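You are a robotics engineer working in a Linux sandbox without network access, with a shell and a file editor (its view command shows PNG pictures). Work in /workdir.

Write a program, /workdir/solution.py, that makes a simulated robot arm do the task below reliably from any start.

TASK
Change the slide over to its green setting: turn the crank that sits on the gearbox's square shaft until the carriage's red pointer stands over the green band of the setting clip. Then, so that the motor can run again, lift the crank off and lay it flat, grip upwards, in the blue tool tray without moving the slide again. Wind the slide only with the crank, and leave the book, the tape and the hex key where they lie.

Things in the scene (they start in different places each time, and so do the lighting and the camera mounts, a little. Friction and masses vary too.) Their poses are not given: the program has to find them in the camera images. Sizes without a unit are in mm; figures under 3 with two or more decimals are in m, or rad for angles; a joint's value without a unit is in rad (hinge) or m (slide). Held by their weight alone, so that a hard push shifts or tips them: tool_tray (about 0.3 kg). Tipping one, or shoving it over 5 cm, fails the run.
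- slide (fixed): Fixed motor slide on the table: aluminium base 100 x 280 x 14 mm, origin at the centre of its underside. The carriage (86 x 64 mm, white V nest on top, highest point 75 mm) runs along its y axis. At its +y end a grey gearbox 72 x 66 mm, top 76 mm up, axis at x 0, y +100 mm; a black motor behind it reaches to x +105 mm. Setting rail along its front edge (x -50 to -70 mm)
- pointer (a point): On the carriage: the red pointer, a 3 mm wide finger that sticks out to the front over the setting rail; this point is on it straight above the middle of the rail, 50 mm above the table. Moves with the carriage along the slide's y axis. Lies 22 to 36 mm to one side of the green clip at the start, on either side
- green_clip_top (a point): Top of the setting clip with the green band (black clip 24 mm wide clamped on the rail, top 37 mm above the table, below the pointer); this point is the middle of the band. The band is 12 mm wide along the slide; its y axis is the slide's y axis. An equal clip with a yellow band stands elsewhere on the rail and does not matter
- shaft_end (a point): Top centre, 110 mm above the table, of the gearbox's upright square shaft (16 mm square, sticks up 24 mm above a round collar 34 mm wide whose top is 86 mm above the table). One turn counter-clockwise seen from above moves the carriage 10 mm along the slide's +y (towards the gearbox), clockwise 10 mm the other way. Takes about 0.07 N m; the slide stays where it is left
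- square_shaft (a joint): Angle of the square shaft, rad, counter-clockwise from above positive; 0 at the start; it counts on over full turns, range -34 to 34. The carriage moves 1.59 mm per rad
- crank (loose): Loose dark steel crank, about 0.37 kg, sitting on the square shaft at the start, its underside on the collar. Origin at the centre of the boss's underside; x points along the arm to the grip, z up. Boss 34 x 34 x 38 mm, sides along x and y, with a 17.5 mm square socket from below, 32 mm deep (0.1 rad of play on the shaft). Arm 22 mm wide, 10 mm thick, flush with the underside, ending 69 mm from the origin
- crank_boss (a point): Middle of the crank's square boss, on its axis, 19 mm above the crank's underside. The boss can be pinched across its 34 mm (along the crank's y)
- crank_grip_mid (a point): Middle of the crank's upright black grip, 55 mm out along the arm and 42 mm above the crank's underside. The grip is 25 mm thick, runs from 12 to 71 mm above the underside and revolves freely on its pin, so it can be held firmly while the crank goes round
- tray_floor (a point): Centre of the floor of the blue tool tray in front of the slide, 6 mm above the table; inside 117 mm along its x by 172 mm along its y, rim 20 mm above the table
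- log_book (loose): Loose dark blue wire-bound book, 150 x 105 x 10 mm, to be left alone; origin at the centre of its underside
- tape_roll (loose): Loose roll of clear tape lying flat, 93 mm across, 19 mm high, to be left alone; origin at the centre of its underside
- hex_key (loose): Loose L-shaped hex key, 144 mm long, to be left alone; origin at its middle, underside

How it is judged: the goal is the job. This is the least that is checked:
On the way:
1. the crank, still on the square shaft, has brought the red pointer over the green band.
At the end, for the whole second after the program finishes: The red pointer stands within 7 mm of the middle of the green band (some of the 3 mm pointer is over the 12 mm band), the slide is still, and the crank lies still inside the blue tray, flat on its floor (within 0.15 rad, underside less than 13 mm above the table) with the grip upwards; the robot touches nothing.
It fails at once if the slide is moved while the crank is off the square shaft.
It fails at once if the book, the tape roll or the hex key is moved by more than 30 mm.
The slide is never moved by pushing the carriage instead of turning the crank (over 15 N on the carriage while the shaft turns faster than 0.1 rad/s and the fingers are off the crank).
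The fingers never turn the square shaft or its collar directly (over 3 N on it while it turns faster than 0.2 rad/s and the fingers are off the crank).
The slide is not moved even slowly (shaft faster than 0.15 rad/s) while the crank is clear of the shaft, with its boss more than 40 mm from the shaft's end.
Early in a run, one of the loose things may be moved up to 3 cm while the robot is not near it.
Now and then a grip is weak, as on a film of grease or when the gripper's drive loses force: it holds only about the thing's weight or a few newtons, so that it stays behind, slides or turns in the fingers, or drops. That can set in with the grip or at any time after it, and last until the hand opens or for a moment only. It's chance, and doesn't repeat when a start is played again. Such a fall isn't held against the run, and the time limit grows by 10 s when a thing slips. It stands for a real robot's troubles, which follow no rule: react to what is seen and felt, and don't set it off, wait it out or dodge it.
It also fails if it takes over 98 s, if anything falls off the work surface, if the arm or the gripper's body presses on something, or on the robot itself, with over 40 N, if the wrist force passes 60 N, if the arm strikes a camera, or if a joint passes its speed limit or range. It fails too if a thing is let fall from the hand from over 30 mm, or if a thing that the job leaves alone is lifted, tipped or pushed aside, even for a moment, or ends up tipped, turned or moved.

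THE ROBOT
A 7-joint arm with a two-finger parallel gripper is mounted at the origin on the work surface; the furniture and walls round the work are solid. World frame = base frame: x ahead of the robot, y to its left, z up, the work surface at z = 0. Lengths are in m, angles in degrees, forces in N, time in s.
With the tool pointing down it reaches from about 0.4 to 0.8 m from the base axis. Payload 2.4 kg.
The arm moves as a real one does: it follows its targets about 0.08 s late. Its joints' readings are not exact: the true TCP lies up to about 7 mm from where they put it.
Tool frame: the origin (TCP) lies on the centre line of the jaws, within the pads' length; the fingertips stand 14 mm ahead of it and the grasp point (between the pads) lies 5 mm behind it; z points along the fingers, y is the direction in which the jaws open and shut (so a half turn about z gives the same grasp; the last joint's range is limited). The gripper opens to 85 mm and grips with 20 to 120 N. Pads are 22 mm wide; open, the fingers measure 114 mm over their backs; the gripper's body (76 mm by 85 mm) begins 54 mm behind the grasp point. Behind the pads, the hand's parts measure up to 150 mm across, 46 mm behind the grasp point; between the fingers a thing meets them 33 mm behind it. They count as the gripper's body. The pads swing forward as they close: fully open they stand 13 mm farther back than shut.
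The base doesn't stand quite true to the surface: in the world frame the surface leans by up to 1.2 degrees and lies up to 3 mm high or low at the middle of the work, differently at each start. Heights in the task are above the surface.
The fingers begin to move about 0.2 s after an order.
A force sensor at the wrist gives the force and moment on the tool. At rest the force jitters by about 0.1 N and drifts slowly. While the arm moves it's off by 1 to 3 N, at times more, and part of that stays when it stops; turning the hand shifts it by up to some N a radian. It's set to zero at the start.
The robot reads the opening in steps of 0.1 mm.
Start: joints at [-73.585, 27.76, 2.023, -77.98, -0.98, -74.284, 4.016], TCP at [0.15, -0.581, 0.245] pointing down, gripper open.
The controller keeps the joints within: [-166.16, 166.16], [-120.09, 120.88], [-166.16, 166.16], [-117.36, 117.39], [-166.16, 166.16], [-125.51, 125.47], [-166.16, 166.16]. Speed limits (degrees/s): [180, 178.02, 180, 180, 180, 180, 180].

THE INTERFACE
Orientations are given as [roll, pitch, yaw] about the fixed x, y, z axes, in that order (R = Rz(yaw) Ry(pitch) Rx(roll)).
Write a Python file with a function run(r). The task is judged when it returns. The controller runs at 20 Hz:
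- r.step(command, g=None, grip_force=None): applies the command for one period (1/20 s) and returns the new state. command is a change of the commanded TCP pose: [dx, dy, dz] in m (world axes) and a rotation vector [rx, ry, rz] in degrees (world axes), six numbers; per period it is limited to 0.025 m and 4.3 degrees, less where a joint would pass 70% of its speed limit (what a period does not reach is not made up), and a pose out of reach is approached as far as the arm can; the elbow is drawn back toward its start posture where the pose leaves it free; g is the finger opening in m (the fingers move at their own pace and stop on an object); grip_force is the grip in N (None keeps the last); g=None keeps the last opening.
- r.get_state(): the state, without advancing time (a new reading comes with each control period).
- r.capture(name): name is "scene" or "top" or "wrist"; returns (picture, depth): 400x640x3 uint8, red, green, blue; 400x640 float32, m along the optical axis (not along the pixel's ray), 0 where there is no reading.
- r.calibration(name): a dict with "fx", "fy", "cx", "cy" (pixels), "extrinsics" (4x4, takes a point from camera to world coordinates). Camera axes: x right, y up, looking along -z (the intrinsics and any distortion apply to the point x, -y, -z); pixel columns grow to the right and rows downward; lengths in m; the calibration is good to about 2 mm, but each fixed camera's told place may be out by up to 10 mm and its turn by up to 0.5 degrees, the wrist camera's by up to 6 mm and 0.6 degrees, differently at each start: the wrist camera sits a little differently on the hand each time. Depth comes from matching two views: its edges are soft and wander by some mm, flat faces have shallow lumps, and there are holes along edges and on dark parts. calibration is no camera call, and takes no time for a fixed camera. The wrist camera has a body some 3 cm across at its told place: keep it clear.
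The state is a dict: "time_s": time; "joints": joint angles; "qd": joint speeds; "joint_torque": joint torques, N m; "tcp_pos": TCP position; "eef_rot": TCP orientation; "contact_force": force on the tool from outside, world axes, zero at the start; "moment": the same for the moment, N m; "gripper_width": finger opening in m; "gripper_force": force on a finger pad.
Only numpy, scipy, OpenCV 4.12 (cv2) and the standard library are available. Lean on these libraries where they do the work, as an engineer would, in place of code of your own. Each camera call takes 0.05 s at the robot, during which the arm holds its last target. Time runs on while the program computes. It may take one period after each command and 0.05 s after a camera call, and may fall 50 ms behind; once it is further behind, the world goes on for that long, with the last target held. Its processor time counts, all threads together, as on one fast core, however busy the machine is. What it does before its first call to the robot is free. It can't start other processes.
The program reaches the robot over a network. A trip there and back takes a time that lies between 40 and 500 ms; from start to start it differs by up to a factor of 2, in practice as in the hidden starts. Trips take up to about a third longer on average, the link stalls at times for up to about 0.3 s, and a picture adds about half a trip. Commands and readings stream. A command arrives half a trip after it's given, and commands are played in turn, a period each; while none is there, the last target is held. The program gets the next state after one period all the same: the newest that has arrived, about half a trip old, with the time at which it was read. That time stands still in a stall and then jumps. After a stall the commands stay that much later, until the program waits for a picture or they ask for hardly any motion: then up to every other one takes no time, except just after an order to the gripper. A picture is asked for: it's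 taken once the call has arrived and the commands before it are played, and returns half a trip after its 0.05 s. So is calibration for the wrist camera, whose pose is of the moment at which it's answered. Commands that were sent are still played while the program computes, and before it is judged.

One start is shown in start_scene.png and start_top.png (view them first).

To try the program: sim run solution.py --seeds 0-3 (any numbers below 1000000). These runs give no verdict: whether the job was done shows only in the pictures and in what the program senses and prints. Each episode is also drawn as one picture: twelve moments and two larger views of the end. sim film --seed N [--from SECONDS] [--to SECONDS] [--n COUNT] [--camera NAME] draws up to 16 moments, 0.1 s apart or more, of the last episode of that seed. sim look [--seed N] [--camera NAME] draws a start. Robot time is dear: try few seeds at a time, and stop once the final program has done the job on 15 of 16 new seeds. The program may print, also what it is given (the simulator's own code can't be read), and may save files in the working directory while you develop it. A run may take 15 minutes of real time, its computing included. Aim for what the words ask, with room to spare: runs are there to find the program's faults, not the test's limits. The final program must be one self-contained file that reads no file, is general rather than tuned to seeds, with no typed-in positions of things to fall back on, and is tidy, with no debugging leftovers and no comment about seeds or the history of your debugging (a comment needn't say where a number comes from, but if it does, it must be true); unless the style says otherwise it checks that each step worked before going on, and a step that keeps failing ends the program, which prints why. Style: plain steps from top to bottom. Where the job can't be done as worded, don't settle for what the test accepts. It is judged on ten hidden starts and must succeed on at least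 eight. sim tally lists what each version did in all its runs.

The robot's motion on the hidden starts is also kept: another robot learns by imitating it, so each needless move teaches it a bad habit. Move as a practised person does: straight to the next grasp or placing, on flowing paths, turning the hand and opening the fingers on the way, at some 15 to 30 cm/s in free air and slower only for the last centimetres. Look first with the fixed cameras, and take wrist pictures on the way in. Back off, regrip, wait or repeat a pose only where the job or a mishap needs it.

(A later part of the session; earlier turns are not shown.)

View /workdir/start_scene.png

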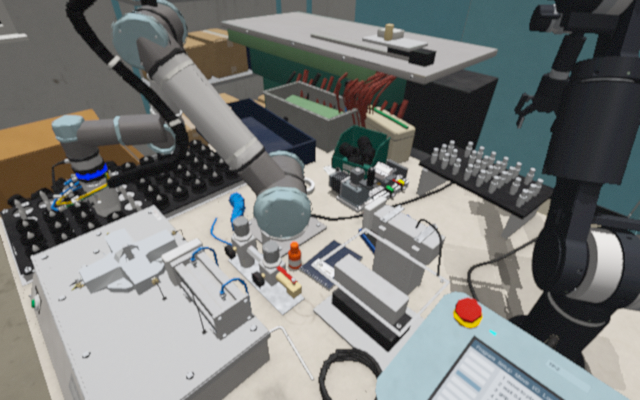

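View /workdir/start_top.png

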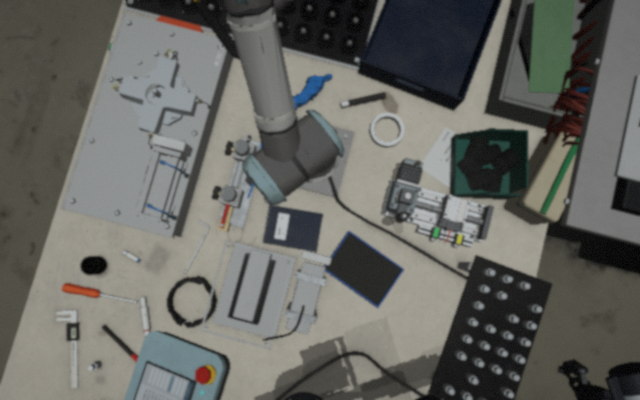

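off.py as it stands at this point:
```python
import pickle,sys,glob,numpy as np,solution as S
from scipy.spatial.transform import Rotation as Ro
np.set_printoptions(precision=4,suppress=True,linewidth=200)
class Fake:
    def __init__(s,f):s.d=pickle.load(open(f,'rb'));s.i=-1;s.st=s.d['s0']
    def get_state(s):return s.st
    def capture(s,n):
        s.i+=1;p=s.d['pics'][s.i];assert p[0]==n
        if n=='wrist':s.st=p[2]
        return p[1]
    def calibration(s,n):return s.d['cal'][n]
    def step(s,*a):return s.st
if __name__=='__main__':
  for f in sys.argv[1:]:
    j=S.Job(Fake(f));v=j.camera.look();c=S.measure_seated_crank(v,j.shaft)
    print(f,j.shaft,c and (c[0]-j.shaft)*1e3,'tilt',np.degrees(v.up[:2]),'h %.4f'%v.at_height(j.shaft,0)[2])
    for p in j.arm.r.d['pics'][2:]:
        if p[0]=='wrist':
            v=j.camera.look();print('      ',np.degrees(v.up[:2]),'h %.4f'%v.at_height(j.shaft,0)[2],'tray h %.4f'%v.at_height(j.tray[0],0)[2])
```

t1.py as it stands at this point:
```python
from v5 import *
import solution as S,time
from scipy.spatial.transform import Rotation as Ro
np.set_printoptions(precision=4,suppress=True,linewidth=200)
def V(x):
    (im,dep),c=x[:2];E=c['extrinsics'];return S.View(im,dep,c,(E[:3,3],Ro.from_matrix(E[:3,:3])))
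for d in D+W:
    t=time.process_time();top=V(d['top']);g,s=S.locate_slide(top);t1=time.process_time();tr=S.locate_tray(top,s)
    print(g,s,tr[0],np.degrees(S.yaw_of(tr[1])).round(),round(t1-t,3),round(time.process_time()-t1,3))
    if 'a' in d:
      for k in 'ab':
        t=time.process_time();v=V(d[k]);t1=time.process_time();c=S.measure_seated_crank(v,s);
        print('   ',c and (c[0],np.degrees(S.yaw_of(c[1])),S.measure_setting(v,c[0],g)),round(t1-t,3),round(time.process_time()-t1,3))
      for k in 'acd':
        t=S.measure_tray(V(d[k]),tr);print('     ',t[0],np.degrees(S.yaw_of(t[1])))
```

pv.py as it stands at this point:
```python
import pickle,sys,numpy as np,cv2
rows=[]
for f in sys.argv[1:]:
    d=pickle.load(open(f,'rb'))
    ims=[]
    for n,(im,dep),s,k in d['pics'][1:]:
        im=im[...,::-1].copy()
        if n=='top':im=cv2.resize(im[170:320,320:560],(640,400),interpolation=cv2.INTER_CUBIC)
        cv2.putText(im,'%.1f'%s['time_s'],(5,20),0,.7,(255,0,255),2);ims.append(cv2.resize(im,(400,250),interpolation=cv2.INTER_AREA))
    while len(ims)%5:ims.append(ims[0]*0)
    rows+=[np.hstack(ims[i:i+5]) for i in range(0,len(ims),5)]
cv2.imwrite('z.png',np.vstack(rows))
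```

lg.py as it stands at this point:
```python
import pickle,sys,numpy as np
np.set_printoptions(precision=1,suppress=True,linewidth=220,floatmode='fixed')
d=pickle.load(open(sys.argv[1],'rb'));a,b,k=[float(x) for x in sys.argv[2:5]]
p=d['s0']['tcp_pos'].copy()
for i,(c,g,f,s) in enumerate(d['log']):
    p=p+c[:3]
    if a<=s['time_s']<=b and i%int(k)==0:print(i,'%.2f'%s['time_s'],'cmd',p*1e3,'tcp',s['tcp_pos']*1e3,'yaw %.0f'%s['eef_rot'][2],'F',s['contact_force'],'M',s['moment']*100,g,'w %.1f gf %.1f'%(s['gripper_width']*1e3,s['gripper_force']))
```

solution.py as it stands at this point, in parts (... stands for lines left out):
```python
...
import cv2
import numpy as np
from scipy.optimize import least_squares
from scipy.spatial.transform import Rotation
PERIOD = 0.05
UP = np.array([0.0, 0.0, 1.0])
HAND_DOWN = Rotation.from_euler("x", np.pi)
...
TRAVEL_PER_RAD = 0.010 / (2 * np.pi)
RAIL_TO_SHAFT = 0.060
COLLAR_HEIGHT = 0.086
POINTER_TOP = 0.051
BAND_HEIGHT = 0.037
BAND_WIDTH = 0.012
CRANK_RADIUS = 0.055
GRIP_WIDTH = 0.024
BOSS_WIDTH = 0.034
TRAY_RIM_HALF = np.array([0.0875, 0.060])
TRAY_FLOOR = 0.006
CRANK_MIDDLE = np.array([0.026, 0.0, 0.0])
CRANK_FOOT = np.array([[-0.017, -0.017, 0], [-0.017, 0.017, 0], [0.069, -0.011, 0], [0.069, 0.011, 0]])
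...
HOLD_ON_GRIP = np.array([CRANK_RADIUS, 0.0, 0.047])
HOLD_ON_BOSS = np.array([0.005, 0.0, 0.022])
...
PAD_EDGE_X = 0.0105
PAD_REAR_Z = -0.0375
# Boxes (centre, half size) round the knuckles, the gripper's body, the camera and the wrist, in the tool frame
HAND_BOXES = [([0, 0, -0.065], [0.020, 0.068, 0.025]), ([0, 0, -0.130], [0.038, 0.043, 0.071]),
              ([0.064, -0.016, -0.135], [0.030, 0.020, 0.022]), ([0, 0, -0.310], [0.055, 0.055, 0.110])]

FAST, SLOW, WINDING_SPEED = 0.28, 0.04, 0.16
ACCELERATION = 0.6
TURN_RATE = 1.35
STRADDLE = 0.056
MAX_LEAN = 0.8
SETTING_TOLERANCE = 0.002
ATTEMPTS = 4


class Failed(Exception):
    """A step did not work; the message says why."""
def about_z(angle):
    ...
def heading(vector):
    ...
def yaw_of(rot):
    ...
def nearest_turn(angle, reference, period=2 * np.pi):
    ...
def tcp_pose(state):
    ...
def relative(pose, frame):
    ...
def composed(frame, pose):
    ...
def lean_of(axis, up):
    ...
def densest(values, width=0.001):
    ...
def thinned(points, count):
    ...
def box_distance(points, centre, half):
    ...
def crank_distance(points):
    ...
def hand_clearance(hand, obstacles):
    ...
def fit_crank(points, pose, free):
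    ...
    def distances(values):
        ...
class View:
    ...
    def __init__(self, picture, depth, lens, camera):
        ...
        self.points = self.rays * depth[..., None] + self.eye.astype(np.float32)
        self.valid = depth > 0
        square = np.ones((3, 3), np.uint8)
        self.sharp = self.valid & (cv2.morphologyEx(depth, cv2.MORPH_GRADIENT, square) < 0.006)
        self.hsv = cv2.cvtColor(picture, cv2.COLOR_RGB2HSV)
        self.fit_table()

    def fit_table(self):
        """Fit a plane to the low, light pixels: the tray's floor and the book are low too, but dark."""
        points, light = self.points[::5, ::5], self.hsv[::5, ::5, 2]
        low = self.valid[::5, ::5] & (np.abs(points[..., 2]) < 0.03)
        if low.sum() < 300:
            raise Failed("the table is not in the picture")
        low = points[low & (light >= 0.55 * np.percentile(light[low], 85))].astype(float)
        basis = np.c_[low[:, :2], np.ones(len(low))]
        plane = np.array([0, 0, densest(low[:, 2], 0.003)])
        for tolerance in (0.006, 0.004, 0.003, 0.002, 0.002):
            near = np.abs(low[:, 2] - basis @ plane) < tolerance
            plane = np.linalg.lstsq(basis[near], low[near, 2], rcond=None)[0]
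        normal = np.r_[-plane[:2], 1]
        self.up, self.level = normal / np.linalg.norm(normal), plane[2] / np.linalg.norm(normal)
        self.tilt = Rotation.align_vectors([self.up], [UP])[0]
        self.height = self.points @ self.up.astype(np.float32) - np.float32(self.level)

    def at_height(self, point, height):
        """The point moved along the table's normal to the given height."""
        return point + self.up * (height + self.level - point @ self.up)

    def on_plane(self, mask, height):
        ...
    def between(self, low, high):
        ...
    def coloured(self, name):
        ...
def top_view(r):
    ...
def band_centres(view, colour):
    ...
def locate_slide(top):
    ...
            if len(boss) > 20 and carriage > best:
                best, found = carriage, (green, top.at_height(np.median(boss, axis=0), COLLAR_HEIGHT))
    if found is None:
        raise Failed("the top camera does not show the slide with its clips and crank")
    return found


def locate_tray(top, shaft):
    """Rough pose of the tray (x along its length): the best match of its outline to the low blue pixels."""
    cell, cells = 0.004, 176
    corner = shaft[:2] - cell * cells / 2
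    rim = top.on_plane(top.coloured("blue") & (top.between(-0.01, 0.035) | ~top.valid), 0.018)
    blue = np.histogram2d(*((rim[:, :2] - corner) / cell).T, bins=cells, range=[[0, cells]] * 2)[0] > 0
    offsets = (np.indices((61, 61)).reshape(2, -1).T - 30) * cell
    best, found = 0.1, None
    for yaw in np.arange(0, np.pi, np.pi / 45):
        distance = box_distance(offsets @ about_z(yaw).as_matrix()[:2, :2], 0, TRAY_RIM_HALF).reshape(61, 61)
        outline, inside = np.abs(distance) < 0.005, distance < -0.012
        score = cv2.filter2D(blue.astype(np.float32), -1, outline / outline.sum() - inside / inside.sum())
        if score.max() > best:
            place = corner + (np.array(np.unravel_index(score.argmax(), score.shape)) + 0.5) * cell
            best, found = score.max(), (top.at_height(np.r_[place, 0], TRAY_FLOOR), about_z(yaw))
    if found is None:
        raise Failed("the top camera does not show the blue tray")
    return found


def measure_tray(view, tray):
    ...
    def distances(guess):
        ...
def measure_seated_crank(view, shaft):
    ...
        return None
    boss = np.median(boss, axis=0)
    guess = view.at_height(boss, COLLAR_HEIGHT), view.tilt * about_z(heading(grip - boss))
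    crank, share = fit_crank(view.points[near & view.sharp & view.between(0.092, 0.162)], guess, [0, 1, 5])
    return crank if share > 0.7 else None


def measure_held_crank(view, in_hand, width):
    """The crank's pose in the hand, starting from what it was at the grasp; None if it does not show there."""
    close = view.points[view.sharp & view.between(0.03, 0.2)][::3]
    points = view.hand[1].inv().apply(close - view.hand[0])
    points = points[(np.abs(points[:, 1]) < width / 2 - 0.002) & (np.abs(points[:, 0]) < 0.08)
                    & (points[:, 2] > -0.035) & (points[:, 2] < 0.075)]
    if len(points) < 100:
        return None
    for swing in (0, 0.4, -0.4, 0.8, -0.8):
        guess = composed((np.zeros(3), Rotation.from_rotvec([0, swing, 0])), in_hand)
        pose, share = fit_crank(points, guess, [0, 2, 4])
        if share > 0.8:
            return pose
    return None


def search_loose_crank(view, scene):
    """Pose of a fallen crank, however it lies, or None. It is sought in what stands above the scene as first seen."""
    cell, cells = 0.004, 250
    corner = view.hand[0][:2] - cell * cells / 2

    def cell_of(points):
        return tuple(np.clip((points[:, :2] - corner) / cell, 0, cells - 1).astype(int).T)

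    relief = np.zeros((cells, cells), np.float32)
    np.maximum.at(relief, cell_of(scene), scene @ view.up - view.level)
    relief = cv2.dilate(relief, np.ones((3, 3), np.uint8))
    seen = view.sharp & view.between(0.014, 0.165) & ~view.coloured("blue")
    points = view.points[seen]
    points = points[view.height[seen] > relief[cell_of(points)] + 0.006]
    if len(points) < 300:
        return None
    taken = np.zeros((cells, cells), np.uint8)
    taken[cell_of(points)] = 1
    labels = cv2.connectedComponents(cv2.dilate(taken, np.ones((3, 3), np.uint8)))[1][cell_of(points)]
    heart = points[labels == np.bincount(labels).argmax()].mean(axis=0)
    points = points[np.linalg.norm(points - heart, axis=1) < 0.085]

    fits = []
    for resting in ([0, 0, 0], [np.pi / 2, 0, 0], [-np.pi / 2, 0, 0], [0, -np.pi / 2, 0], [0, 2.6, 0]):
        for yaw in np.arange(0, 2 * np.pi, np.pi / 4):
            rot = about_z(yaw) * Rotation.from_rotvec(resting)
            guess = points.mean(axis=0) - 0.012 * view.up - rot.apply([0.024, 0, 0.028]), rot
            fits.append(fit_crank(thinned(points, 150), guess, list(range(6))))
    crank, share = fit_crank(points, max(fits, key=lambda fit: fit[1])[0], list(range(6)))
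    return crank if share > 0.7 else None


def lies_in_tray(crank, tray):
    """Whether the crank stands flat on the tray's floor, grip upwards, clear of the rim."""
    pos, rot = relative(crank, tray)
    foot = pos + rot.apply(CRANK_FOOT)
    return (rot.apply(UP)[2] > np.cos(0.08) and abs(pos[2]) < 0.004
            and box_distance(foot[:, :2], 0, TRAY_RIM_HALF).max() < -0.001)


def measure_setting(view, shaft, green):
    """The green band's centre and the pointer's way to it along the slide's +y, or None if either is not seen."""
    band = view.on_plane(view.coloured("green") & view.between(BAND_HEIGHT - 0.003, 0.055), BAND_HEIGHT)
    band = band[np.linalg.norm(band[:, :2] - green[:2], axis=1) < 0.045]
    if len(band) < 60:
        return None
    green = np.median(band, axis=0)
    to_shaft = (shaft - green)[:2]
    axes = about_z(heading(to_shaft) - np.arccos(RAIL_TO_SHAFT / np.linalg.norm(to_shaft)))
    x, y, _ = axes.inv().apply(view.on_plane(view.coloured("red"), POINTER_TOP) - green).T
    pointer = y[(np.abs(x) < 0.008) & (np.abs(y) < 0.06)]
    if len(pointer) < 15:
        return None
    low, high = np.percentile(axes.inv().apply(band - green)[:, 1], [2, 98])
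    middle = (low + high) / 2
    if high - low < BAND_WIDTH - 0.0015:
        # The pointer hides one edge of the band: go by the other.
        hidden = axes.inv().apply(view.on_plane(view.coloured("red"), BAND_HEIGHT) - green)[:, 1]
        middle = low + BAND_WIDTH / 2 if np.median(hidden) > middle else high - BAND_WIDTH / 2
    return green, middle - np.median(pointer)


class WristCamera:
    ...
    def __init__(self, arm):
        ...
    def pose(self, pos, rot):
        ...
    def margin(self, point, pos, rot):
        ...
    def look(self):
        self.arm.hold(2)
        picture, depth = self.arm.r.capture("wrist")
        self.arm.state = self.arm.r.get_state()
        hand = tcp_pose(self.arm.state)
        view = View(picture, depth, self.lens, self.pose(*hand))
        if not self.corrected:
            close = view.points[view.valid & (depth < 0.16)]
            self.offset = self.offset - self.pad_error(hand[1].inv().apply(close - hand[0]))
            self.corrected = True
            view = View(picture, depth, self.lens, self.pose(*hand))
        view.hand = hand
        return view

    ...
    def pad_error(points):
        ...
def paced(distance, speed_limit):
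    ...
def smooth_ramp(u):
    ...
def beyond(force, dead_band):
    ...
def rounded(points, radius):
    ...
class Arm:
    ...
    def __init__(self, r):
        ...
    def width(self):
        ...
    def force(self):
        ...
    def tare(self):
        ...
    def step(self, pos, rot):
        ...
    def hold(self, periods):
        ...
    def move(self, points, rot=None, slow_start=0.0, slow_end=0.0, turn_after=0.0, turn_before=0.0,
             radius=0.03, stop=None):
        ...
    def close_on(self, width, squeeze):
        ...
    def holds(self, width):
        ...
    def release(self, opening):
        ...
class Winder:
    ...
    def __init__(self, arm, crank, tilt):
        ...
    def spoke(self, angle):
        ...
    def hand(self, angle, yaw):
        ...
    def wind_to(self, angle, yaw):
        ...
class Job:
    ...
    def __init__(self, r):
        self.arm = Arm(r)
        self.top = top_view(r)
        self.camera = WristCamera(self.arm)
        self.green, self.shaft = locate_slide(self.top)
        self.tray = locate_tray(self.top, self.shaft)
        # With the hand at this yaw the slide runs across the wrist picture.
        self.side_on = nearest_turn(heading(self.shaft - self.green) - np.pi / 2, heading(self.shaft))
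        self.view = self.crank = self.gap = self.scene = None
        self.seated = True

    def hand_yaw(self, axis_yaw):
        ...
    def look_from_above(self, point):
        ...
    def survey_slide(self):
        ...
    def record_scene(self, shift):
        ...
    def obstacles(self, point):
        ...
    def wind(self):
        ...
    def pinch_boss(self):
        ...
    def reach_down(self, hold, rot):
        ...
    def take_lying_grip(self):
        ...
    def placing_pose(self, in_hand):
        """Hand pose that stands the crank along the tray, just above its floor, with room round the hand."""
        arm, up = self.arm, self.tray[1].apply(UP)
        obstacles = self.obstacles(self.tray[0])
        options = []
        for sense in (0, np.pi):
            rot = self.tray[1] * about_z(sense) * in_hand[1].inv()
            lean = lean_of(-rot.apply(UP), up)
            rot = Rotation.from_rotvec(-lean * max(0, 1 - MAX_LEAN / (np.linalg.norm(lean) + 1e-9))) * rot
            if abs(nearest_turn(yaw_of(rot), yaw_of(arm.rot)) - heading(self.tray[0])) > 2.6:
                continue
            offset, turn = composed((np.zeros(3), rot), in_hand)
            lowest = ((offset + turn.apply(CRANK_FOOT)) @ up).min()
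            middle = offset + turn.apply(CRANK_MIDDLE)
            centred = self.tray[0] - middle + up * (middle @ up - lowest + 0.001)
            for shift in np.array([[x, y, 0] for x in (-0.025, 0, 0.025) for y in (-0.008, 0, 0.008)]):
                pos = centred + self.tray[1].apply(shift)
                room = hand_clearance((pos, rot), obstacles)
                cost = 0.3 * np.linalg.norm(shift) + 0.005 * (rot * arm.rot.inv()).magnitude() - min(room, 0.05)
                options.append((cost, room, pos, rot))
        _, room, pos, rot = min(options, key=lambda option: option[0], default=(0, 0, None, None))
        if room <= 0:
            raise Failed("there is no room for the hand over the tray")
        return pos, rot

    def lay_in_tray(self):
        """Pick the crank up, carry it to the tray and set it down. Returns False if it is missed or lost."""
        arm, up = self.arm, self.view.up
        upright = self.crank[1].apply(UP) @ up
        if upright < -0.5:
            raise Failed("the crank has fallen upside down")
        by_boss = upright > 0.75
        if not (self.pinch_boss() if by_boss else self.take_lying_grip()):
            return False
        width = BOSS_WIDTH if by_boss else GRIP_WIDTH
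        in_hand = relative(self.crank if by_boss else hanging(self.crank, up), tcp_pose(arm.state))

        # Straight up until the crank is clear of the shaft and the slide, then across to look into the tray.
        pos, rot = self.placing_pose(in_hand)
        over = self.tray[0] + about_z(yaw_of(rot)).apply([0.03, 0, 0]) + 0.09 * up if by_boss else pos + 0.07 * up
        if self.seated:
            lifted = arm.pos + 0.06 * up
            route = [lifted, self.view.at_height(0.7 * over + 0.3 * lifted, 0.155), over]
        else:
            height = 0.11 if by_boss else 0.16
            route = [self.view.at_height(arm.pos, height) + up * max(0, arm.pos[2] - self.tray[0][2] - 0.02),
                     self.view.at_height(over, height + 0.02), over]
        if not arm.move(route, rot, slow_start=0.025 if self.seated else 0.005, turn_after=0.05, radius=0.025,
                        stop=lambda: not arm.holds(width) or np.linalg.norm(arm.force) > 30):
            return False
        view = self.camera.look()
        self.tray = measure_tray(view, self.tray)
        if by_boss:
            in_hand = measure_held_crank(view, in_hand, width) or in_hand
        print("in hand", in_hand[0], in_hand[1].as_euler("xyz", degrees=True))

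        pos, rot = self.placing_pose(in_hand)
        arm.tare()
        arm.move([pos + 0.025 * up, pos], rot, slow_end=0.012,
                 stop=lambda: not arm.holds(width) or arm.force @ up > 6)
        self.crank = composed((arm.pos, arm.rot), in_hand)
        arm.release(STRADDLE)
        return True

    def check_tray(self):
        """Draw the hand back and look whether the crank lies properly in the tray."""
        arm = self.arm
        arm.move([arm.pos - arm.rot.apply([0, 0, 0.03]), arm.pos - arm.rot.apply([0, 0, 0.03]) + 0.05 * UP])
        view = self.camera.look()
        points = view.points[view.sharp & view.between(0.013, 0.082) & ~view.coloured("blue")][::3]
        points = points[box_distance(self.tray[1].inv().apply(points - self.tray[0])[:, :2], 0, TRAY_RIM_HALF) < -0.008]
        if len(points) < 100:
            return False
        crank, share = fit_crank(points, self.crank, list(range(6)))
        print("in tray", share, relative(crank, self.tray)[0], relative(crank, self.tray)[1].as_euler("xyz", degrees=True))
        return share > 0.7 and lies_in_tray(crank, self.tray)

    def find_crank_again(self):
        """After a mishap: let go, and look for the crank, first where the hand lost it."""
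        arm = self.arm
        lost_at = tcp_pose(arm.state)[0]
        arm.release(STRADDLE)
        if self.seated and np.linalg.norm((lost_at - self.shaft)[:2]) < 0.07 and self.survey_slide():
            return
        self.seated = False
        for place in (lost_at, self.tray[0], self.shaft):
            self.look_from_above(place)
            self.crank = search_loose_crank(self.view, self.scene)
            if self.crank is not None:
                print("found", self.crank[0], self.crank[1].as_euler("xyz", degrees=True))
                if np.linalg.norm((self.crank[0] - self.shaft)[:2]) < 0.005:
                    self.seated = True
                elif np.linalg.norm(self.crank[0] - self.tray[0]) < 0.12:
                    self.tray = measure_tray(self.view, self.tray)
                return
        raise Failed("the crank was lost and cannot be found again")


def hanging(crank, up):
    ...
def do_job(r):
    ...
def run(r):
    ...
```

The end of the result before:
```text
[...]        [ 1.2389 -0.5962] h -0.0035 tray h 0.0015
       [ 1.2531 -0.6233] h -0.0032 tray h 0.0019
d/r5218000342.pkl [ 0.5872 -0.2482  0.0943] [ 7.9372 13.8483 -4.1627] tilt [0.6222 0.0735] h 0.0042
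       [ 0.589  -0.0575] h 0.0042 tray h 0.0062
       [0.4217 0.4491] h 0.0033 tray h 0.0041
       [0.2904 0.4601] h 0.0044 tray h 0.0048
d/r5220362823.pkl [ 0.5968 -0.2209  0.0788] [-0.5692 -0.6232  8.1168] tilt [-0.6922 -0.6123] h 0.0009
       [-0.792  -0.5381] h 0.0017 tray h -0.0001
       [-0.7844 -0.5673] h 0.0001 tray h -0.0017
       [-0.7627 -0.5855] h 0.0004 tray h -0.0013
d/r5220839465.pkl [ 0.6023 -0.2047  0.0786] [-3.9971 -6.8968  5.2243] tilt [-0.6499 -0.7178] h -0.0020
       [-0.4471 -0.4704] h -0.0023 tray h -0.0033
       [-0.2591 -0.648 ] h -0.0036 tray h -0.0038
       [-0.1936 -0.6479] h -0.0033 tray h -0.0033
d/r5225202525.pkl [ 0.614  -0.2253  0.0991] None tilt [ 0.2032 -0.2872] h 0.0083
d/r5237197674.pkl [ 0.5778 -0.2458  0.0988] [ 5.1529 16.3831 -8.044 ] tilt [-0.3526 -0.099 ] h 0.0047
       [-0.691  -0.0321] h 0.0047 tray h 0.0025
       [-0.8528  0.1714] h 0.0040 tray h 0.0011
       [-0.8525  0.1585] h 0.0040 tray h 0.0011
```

```bash
cd /workdir; cat > t2.py <<'E'
from off import *
import cv2
o=S.fit_crank
def fc(p,g,f):
    r=o(p,g,f);print(g[0],S.yaw_of(g[1]),r[0][0],S.yaw_of(r[0][1]),r[1],len(p));return r
S.fit_crank=fc
j=S.Job(Fake('d/r5225202525.pkl'));v=j.camera.look();c=S.measure_seated_crank(v,j.shaft)
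print(j.green,j.camera.offset)
h=cv2.applyColorMap(np.clip((v.height+.01)/.18*255,0,255).astype(np.uint8),cv2.COLORMAP_TURBO);h[~v.sharp]=0
near=np.linalg.norm(v.points[...,:2]-j.shaft[:2],axis=2)<.095;h[~near]//=2
h2=cv2.applyColorMap(np.clip((v.height+.005)/.02*255,0,255).astype(np.uint8),cv2.COLORMAP_TURBO)
cv2.imwrite('z.png',np.hstack([h,h2]))
print(np.histogram(v.height[near&v.sharp],np.arange(.09,.17,.004))[0])
E
python3 t2.py
```

View /workdir/z.png

```text
[ 0.6085 -0.2267  0.0943] 2.7746332881754077 [ 0.6068 -0.222   0.0943] 2.8910963781034864 0.3193588162762022 4865
[ 0.52   -0.2977  0.0512] [ 0.0723 -0.0152 -0.1281]
[1012    0    0    0    6   20  941 2115  223   28   41   49   63   69  127 1118    3    0    0    0]
```

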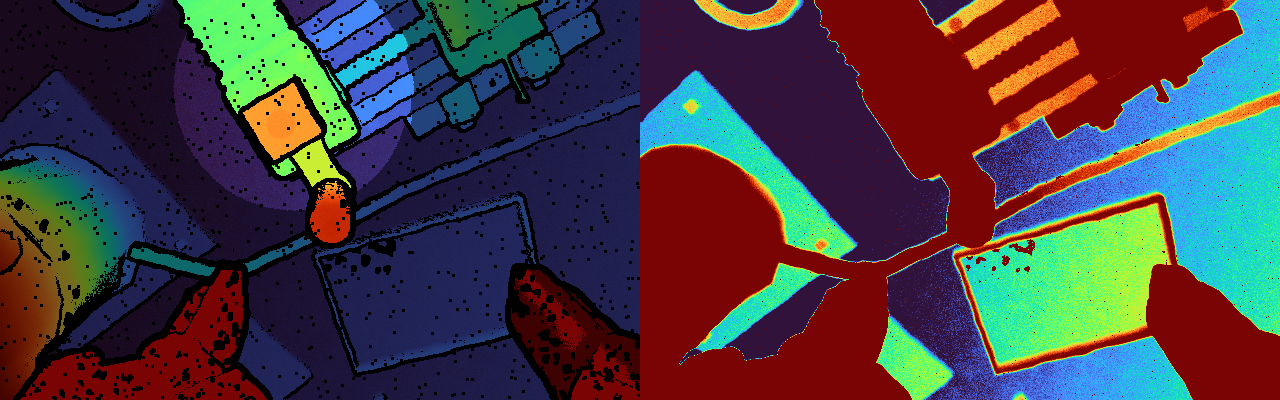

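```bash
cd /workdir; cat > ed.py <<'E'
exec(open('edl.py').read())
a=s.index("    def fit_table");b=s.index("        normal = np.r_[-plane")
s=s[:a]+'''    def fit_table(self):
        """Find the nearly level plane with the most points on it and next to none below it."""
        low = self.points[::5, ::5][self.valid[::5, ::5]].astype(float)
        low = thinned(low[np.abs(low[:, 2]) < 0.03], 1200)
        if len(low) < 300:
            raise Failed("the table is not in the picture")
        basis = np.c_[low[:, :2], np.ones(len(low))]
        samples = np.random.default_rng(0).integers(len(low), size=(300, 3))
        planes = (np.linalg.pinv(basis[samples]) @ low[samples, 2:])[..., 0]
        above = low[:, 2] - planes @ basis.T
        score = (np.abs(above) < 0.002).mean(axis=1) - 3 * (above < -0.004).mean(axis=1)
        plane = planes[np.argmax(score - (np.hypot(planes[:, 0], planes[:, 1]) > 0.05))]
        for _ in range(4):
            near = np.abs(low[:, 2] - basis @ plane) < 0.0025
            plane = np.linalg.lstsq(basis[near], low[near, 2], rcond=None)[0]
'''+s[b:]
rep('''    to_shaft = (shaft - green)[:2]
    axes = about_z(heading(to_shaft) - np.arccos(RAIL_TO_SHAFT / np.linalg.norm(to_shaft)))
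''','''    axes = about_z(slide_yaw(shaft, green))
''')
rep('''def locate_tray(''','''def slide_yaw(shaft, green):
    """Heading of the slide's x axis, from the shaft and a point on the rail."""
    to_shaft = (shaft - green)[:2]
    return heading(to_shaft) - np.arccos(RAIL_TO_SHAFT / np.linalg.norm(to_shaft))


def locate_tray(''')
rep('''        # With the hand at this yaw the slide runs across the wrist picture.
        self.side_on = nearest_turn(heading(self.shaft - self.green) - np.pi / 2, heading(self.shaft))
''','''        # With the hand at this yaw the shaft and the clips lie side by side in the wrist picture.
        self.side_on = nearest_turn(slide_yaw(self.shaft, self.green) - 0.33, heading(self.shaft))
''')
rep('''        hand = tcp_pose(self.arm.state)
''','''        hand = tcp_pose(self.arm.state)
        if np.linalg.norm(hand[0] - self.arm.pos) > 0.006:
            # The last target was out of reach: go on from where the arm got to.
            self.arm.pos, self.arm.rot = hand
''')
rep('''            for shift in np.array([[x, y, 0] for x in (-0.025, 0, 0.025) for y in (-0.008, 0, 0.008)]):
                pos = centred + self.tray[1].apply(shift)
                room = hand_clearance((pos, rot), obstacles)
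                cost = 0.3 * np.linalg.norm(shift) + 0.005 * (rot * arm.rot.inv()).magnitude() - min(room, 0.05)
''','''            unusual = abs(self.hand_yaw(yaw_of(rot)) - nearest_turn(yaw_of(rot), heading(self.shaft))) > 1
            for shift in np.array([[x, y, 0] for x in (-0.022, 0, 0.022) for y in (-0.012, 0, 0.012)]):
                pos = centred + self.tray[1].apply(shift)
                room = hand_clearance((pos, rot), obstacles)
                cramped = max(0, EASY_REACH - np.linalg.norm(pos[:2]))
                cost = 0.3 * np.linalg.norm(shift) + 0.6 * cramped + 0.03 * unusual - min(room, 0.035)
''')
rep("STRADDLE = 0.056\n","STRADDLE, LET_GO = 0.056, 0.046\nEASY_REACH = 0.44\n")
rep('''        self.crank = composed((arm.pos, arm.rot), in_hand)
        arm.release(STRADDLE)''','''        self.crank = composed((arm.pos, arm.rot), in_hand)
        arm.release(LET_GO)''')
rep('''        over = self.tray[0] + about_z(yaw_of(rot)).apply([0.03, 0, 0]) + 0.09 * up if by_boss else pos + 0.07 * up
''','''        ahead = about_z(yaw_of(rot)).apply([1, 0, 0])
        over = pos + 0.07 * up + ahead * max(0, 0.02 - (pos - self.tray[0]) @ ahead)
''')
rep('''        print("in hand", in_hand[0], in_hand[1].as_euler("xyz", degrees=True))
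''','')
rep('''        print("in tray", share, relative(crank, self.tray)[0], relative(crank, self.tray)[1].as_euler("xyz", degrees=True))
''','')
rep('''                print("found", self.crank[0], self.crank[1].as_euler("xyz", degrees=True))
''','')
save()
E
python3 ed.py; python3 off.py d/r5*.pkl; OMP_NUM_THREADS=1 python3 t1.py | head -14
cat >> harness.txt <<'E'
def _spy(name, show):
    f=globals()[name]
    def g(*a):
        o=f(*a); print('  .',name,show(a,o)); return o
    globals()[name]=g
def _p(p): return None if p is None else ((p[0]*1e3).round(1).tolist(), p[1].as_euler('xyz',degrees=True).round(1).tolist())
_spy('measure_held_crank',lambda a,o:_p(o)); _spy('search_loose_crank',lambda a,o:_p(o)); _spy('lies_in_tray',lambda a,o:(_p(relative(*a)),bool(o)))
E
cat > inj.txt <<'E'
def inject(s,c,g,f):
    """Opens the fingers once, part-way through a hold, then closes them again."""
    if not hasattr(s,'k'): s.k=0; s.p=s.s0['tcp_pos'].copy(); s.at=None; s.p0=None; s.plan=PLANS[_tm.time_ns()//1000%len(PLANS)]
    s.p=s.p+np.array(c[:3]); kind,val=s.plan
    if s.at is None and g==0 and f==(40 if kind=='wind' else 80):
        s.k+=1
        if s.p0 is None: s.p0=s.p.copy()
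        if (kind in('wind','lift') and s.k>val) or (kind=='carry' and np.linalg.norm((s.p-s.p0)[:2])>val):
            s.at=len(s.log); print('  . INJECT',s.plan,s.log[-1][3]['time_s'])
    if s.at is not None and len(s.log)<s.at+(8 if kind!='carry' else 5) and g==0: g=0.040
    return c,g,f
E
mk(){ (cat solution.py harness.txt; echo "PLANS=[$2]"; cat inj.txt) > $1; }
mk i1.py "('wind',60)"; mk i2.py "('lift',20)"; mk i3.py "('carry',.06)";  mk i4.py "('carry',.13)"
sim run i1.py --seeds 21; sim run i2.py --seeds 22;  sim run i3.py --seeds 23;  sim run i4.py --seeds 24
```

```text
d/r5068698092.pkl [ 0.5861 -0.2062  0.0841] [5.2441 0.3253 5.1422] tilt [-0.635  -0.1457] h 0.0032
       [-0.7644  0.0343] h 0.0032 tray h 0.0009
       [-0.7977  0.2225] h 0.0028 tray h 0.0003
       [-0.8483  0.2503] h 0.0033 tray h 0.0006
d/r5069230036.pkl [ 0.5873 -0.2302  0.086 ] [ 2.6695 -3.5078  1.9277] tilt [-0.5431 -0.1234] h 0.0019
       [-0.5651 -0.1065] h 0.0018 tray h 0.0002
       [-0.5076  0.273 ] h 0.0011 tray h -0.0009
       [-0.491   0.3364] h 0.0014 tray h -0.0006
d/r5071440038.pkl [ 0.6133 -0.2153  0.0887] [-7.062   1.6307 -3.4595] tilt [ 0.8492 -0.3311] h -0.0009
       [ 1.2118 -0.6351] h -0.0035 tray h 0.0015
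       [ 1.2855 -0.6046] h -0.0033 tray h 0.0019
       [ 0.9019 -0.215 ] h -0.0012 tray h 0.0022
d/r5073243732.pkl [ 0.6024 -0.2195  0.083 ] [ 2.3479  4.1312 -2.4822] tilt [ 0.2061 -1.8391] h -0.0055
       [ 0.1945 -1.8376] h -0.0051 tray h -0.0025
       [ 0.5242 -0.8897] h -0.0084 tray h -0.0057
       [ 0.4906 -0.8483] h -0.0075 tray h -0.0049
d/r5091160428.pkl [ 0.5874 -0.2482  0.0932] [ 7.9431 13.9116 -3.0534] tilt [0.6201 0.0848] h 0.0042
       [0.3378 0.4195] h 0.0036 tray h 0.0042
       [0.2672 0.4203] h 0.0045 tray h 0.0048
d/r5092307273.pkl [ 0.5907 -0.2499  0.0832] [ 8.9024 -4.2073  0.7383] tilt [ 0.1354 -1.1487] h -0.0019
       [ 0.1435 -1.1646] h -0.0021 tray h 0.0000
       [ 0.1449 -1.388 ] h -0.0040 tray h -0.0015
       [ 0.0895 -1.4887] h -0.0033 tray h -0.0009
d/r5216315216.pkl [ 0.6133 -0.2153  0.0887] [-6.9493  1.7093 -3.545 ] tilt [ 0.8512 -0.3018] h -0.0009
       [ 1.0572 -0.3964] h -0.0015 tray h 0.0026
       [ 1.2451 -0.6108] h -0.0035 tray h 0.0015
       [ 1.2295 -0.6487] h -0.0031 tray h 0.0019
d/r5218000342.pkl [ 0.5874 -0.2482  0.0932] [ 7.7644 13.9289 -3.0627] tilt [0.6335 0.0429] h 0.0042
       [ 0.6101 -0.0605] h 0.0042 tray h 0.0063
       [0.4304 0.4817] h 0.0033 tray h 0.0041
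       [0.3056 0.4708] h 0.0043 tray h 0.0047
d/r5220362823.pkl [ 0.5972 -0.2206  0.0772] [-1.9368 -3.445   9.8162] tilt [-0.6952 -0.6209] h 0.0011
       [-0.8088 -0.5573] h 0.0017 tray h -0.0002
       [-0.7983 -0.5655] h 0.0001 tray h -0.0017
       [-0.8261 -0.6301] h 0.0006 tray h -0.0013
d/r5220839465.pkl [ 0.6023 -0.2044  0.0759] [-3.914  -7.1755  7.9417] tilt [-0.6558 -0.7204] h -0.0020
       [-0.4333 -0.4299] h -0.0024 tray h -0.0034
       [-0.2741 -0.6567] h -0.0035 tray h -0.0038
       [-0.2501 -0.6781] h -0.0031 tray h -0.0032
d/r5225202525.pkl [ 0.6138 -0.2245  0.0979] [-5.9875 -1.6026 -9.5656] tilt [1.5018 0.3588] h 0.0022
d/r5237197674.pkl [ 0.5779 -0.2461  0.098 ] [ 4.9799 16.7165 -7.2295] tilt [-0.3396 -0.0944] h 0.0047
       [-0.6649 -0.0487] h 0.0047 tray h 0.0027
       [-0.9006  0.1547] h 0.0042 tray h 0.0012
       [-0.8584  0.1914] h 0.0041 tray h 0.0011
[ 0.4741 -0.4119  0.0354] [ 0.5735 -0.2572  0.0865] [ 0.4115 -0.1672  0.0032] 52.0 0.029 0.097
[ 0.4819 -0.3803  0.0365] [ 0.5978 -0.2504  0.0884] [ 0.4197 -0.1645  0.0087] 52.0 0.03 0.1
[ 0.4877 -0.3784  0.0382] [ 0.6063 -0.2546  0.0882] [ 0.4163 -0.1647  0.0099] 48.0 0.027 0.098
[ 0.4837 -0.3588  0.0327] [ 0.5691 -0.1943  0.0812] [ 0.4032 -0.1563  0.0044] 60.0 0.034 0.097
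[ 0.506  -0.3081  0.022 ] [ 0.5992 -0.2222  0.0722] [ 0.4092 -0.1561 -0.006 ] 56.0 0.022 0.093
[ 0.5045 -0.3359  0.0404] [ 0.5946 -0.2494  0.0882] [ 0.4047 -0.1594  0.01  ] 56.0 0.023 0.093
[ 0.4816 -0.3686  0.0313] [ 0.6016 -0.2349  0.0793] [ 0.4116 -0.1649  0.0008] 56.0 0.025 0.093
[ 0.4887 -0.3561  0.0289] [ 0.5982 -0.2184  0.0819] [ 0.4202 -0.1604  0.0005] 52.0 0.023 0.091
[ 0.4936 -0.3812  0.0274] [ 0.6095 -0.2533  0.0767] [ 0.4156 -0.1673  0.0011] 52.0 0.031 0.095
    (array([ 0.6117, -0.2412,  0.084 ]), np.float64(158.48112453056476), (array([ 0.4996, -0.3727,  0.0339]), np.float64(-0.02224717344603547))) 0.012 0.023
    (array([ 0.6122, -0.2425,  0.0841]), np.float64(158.08257058719155), (array([ 0.4998, -0.3736,  0.0341]), np.float64(-0.022181029600238437))) 0.014 0.021
      [ 0.4173 -0.1593  0.0081] 52.71450545726834
      [ 0.4301 -0.1865  0.0067] 52.85151266110241
      [ 0.4298 -0.187   0.0067] 53.02808401676947
seed 21: ran (27.53 s, 0.16 s of it while the program computed)
  peaks (forces smoothed over 0.04 s; joint_speed as a share of its limit): {'wrist_N': 15.72, 'joint_speed': 0.38}
  printed:
    The pointer has 35.9 mm to go
      . INJECT ('wind', 60) 7.3917
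    Lost the crank's grip while winding
    The pointer has 4.7 mm to go (4.1 mm by the count of turns)
      . measure_held_crank ([-2.6, 1.8, 21.8], [179.8, -0.2, 0.0])
      . lies_in_tray (([27.0, 0.1, 0.4], [0.5, 0.5, 176.7]), True)
    Done: the slide is at its green setting and the crank lies in the tray
    d/r5368292866.pkl
seed 21 drawn, picture: /workdir/pics/film_27_21.png
1 run
seed 22: ran (24.96 s, 1.23 s of it while the program computed)
  peaks (forces smoothed over 0.04 s; joint_speed as a share of its limit): {'wrist_N': 7.63, 'joint_speed': 0.41}
  printed:
    The pointer has 36.1 mm to go
    The pointer has 2.4 mm to go (2.6 mm by the count of turns)
      . INJECT ('lift', 20) 16.2667
    The crank did not arrive flat in the tray
      . search_loose_crank None
      . search_loose_crank ([423.6, 106.3, 107.4], [90.2, -1.8, -103.0])
      . lies_in_tray (([219.2, 149.9, 100.7], [90.2, -1.8, -155.0]), False)
    Stopped: there is no room for the hand round the fallen crank
    d/r5404939953.pkl
seed 22 drawn, picture: /workdir/pics/film_28_22.png
1 run
seed 23: ran (24.37 s, 1.94 s of it while the program computed)
  peaks (forces smoothed over 0.04 s; joint_speed as a share of its limit): {'wrist_N': 10.29, 'joint_speed': 0.38}
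  printed:
    The pointer has -29.1 mm to go
    The pointer has -10.8 mm to go (-10.7 mm by the count of turns)
      . INJECT ('carry', 0.06) 15.4667
    The crank did not arrive flat in the tray
      . search_loose_crank None
      . search_loose_crank None
      . search_loose_crank None
    Stopped: the crank was lost and cannot be found again
    d/r5444781523.pkl
seed 23 drawn, picture: /workdir/pics/film_29_23.png
1 run
seed 24: ran (19.38 s, 0.8 s of it while the program computed)
  peaks (forces smoothed over 0.04 s; joint_speed as a share of its limit): {'wrist_N': 8.01, 'joint_speed': 0.42}
  printed:
    The pointer has -23.6 mm to go
    The pointer has -5.8 mm to go (-5.5 mm by the count of turns)
      . INJECT ('carry', 0.13) 14.0917
    The crank did not arrive flat in the tray
      . search_loose_crank ([310.7, -217.1, 28.0], [105.6, -0.0, 138.0])
      . lies_in_tray (([-66.9, 41.1, 27.4], [107.1, 0.4, 83.8]), False)
    Stopped: there is no room for the hand round the fallen crank
    d/r5484041037.pkl
seed 24 drawn, picture: /workdir/pics/film_30_24.png
1 run
```

```bash
cd /workdir; python3 pv.py d/r5404939953.pkl d/r5444781523.pkl d/r5484041037.pkl; python3 lg.py d/r5404939953.pkl 15.5 18 2
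```

View /workdir/z.png

```text
288 15.51 cmd [ 589.3 -242.4  107.8] tcp [ 589.6 -242.3  107.7] yaw -152 F [-0.2  0.6 -0.0] M [ 1.1  0.2 -1.0] 0.0 w 56.0 gf 0.0
290 15.61 cmd [ 589.3 -242.4  107.8] tcp [ 589.5 -242.4  107.3] yaw -152 F [-0.3  0.4  0.1] M [ 2.7 -0.1 -0.1] 0.0 w 55.4 gf 0.0
292 15.71 cmd [ 589.3 -242.4  107.8] tcp [ 589.4 -242.5  107.4] yaw -152 F [-0.3  0.2 -0.1] M [ 0.0  0.8 -1.4] 0.0 w 41.5 gf 0.0
294 15.82 cmd [ 589.3 -242.4  108.0] tcp [ 589.9 -242.9  108.2] yaw -152 F [-0.2  0.2 -2.5] M [-2.4  1.0  0.2] 0.0 w 33.0 gf 79.2
296 15.90 cmd [ 589.4 -242.4  110.5] tcp [ 589.8 -242.9  108.1] yaw -152 F [ 1.5 -0.7 -0.8] M [-15.0 -27.4  -2.3] 0.0 w 33.0 gf 79.6
298 16.00 cmd [ 589.4 -242.4  114.4] tcp [ 589.8 -242.9  108.1] yaw -152 F [ 2.3 -1.3 -3.5] M [-31.9 -45.9  -2.3] 0.0 w 33.0 gf 79.4
300 16.11 cmd [ 589.5 -242.3  118.3] tcp [ 589.7 -242.8  109.5] yaw -152 F [ 3.7 -2.0 -4.4] M [-38.7 -78.1  -2.6] 0.0 w 33.0 gf 79.3
302 16.22 cmd [ 589.6 -242.3  122.2] tcp [ 589.7 -242.8  113.5] yaw -152 F [ 5.1 -2.8 -4.8] M [ -51.1 -101.8   -2.7] 0.0 w 33.0 gf 79.4
304 16.29 cmd [ 589.8 -242.4  126.2] tcp [ 589.8 -242.8  116.7] yaw -152 F [ 4.5 -2.5 -4.3] M [-47.3 -91.0  -1.4] 0.04 w 33.0 gf 79.4
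306 16.41 cmd [ 590.0 -242.4  130.1] tcp [ 589.8 -242.8  121.4] yaw -152 F [ 4.2 -1.8 -4.4] M [-45.0 -87.3  -1.9] 0.04 w 33.0 gf 79.3
308 16.52 cmd [ 590.1 -242.4  135.0] tcp [ 589.8 -242.7  125.7] yaw -152 F [ 4.0 -1.7 -4.2] M [-46.1 -86.0  -1.9] 0.04 w 33.0 gf 79.3
310 16.62 cmd [ 590.1 -242.3  144.5] tcp [ 589.7 -242.6  129.9] yaw -152 F [ 2.8 -1.0 -3.6] M [-30.2 -58.3  -1.5] 0.04 w 34.4 gf 14.4
312 16.71 cmd [ 589.4 -242.1  151.1] tcp [ 588.7 -242.1  134.5] yaw -152 F [-0.5  0.8  0.0] M [ 1.8 -0.7 -1.5] 0.056 w 39.9 gf 0.0
314 16.80 cmd [ 589.4 -242.1  151.1] tcp [ 588.9 -242.2  142.3] yaw -152 F [ 0.1  0.6 -0.3] M [ 0.9 -1.1 -1.3] 0.056 w 40.0 gf 0.0
316 16.92 cmd [ 589.4 -242.1  151.1] tcp [ 590.1 -242.7  153.2] yaw -152 F [0.1 0.4 0.9] M [ 1.0 -2.4 -1.5] 0.056 w 40.0 gf 0.0
318 17.02 cmd [ 589.4 -242.1  151.1] tcp [ 590.4 -242.7  153.7] yaw -152 F [-0.3  0.3  0.1] M [ 0.8  1.2 -0.4] 0.056 w 41.4 gf 0.0
320 17.12 cmd [ 589.4 -242.1  152.2] tcp [ 590.3 -242.6  153.3] yaw -152 F [-0.2  0.3  0.2] M [-1.0  1.1 -2.9] 0.085 w 55.1 gf 0.0
322 17.22 cmd [ 589.4 -242.1  157.9] tcp [ 589.8 -242.5  152.7] yaw -152 F [-0.2  0.2  0.0] M [ 3.1  0.0 -1.8] 0.085 w 56.0 gf 0.0
324 17.30 cmd [ 589.4 -242.1  169.4] tcp [ 589.5 -242.4  152.5] yaw -152 F [-0.1  0.2  0.1] M [-0.0 -2.2 -1.0] 0.085 w 56.0 gf 0.0
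326 17.42 cmd [ 589.4 -242.1  185.5] tcp [ 587.7 -241.8  155.6] yaw -152 F [-0.6  0.8 -1.5] M [ 0.6  3.2 -1.7] 0.085 w 64.2 gf 0.0
328 17.52 cmd [ 587.6 -242.5  199.2] tcp [ 588.1 -241.9  167.5] yaw -152 F [-0.2  0.5 -0.9] M [ 0.4 -0.4 -1.4] 0.085 w 78.0 gf 0.0
330 17.61 cmd [ 584.4 -243.2  207.0] tcp [ 589.0 -242.3  183.3] yaw -152 F [ 0.5 -0.0  0.1] M [ 1.1 -0.2 -1.9] 0.085 w 85.0 gf 0.0
332 17.71 cmd [ 581.4 -243.9  211.3] tcp [ 588.5 -243.0  198.8] yaw -151 F [ 0.7  0.5 -0.1] M [ 2.1 -1.5 -0.9] 0.085 w 85.0 gf 0.0
334 17.81 cmd [ 578.4 -244.5  214.5] tcp [ 586.1 -244.2  208.5] yaw -145 F [0.4 0.3 0.7] M [-0.2 -0.9 -1.4] 0.085 w 85.0 gf 0.0
336 17.91 cmd [ 575.1 -245.3  217.2] tcp [ 583.2 -244.5  213.4] yaw -138 F [-0.0 -0.4  0.7] M [ 1.1  0.5 -0.2] 0.085 w 85.0 gf 0.0
```

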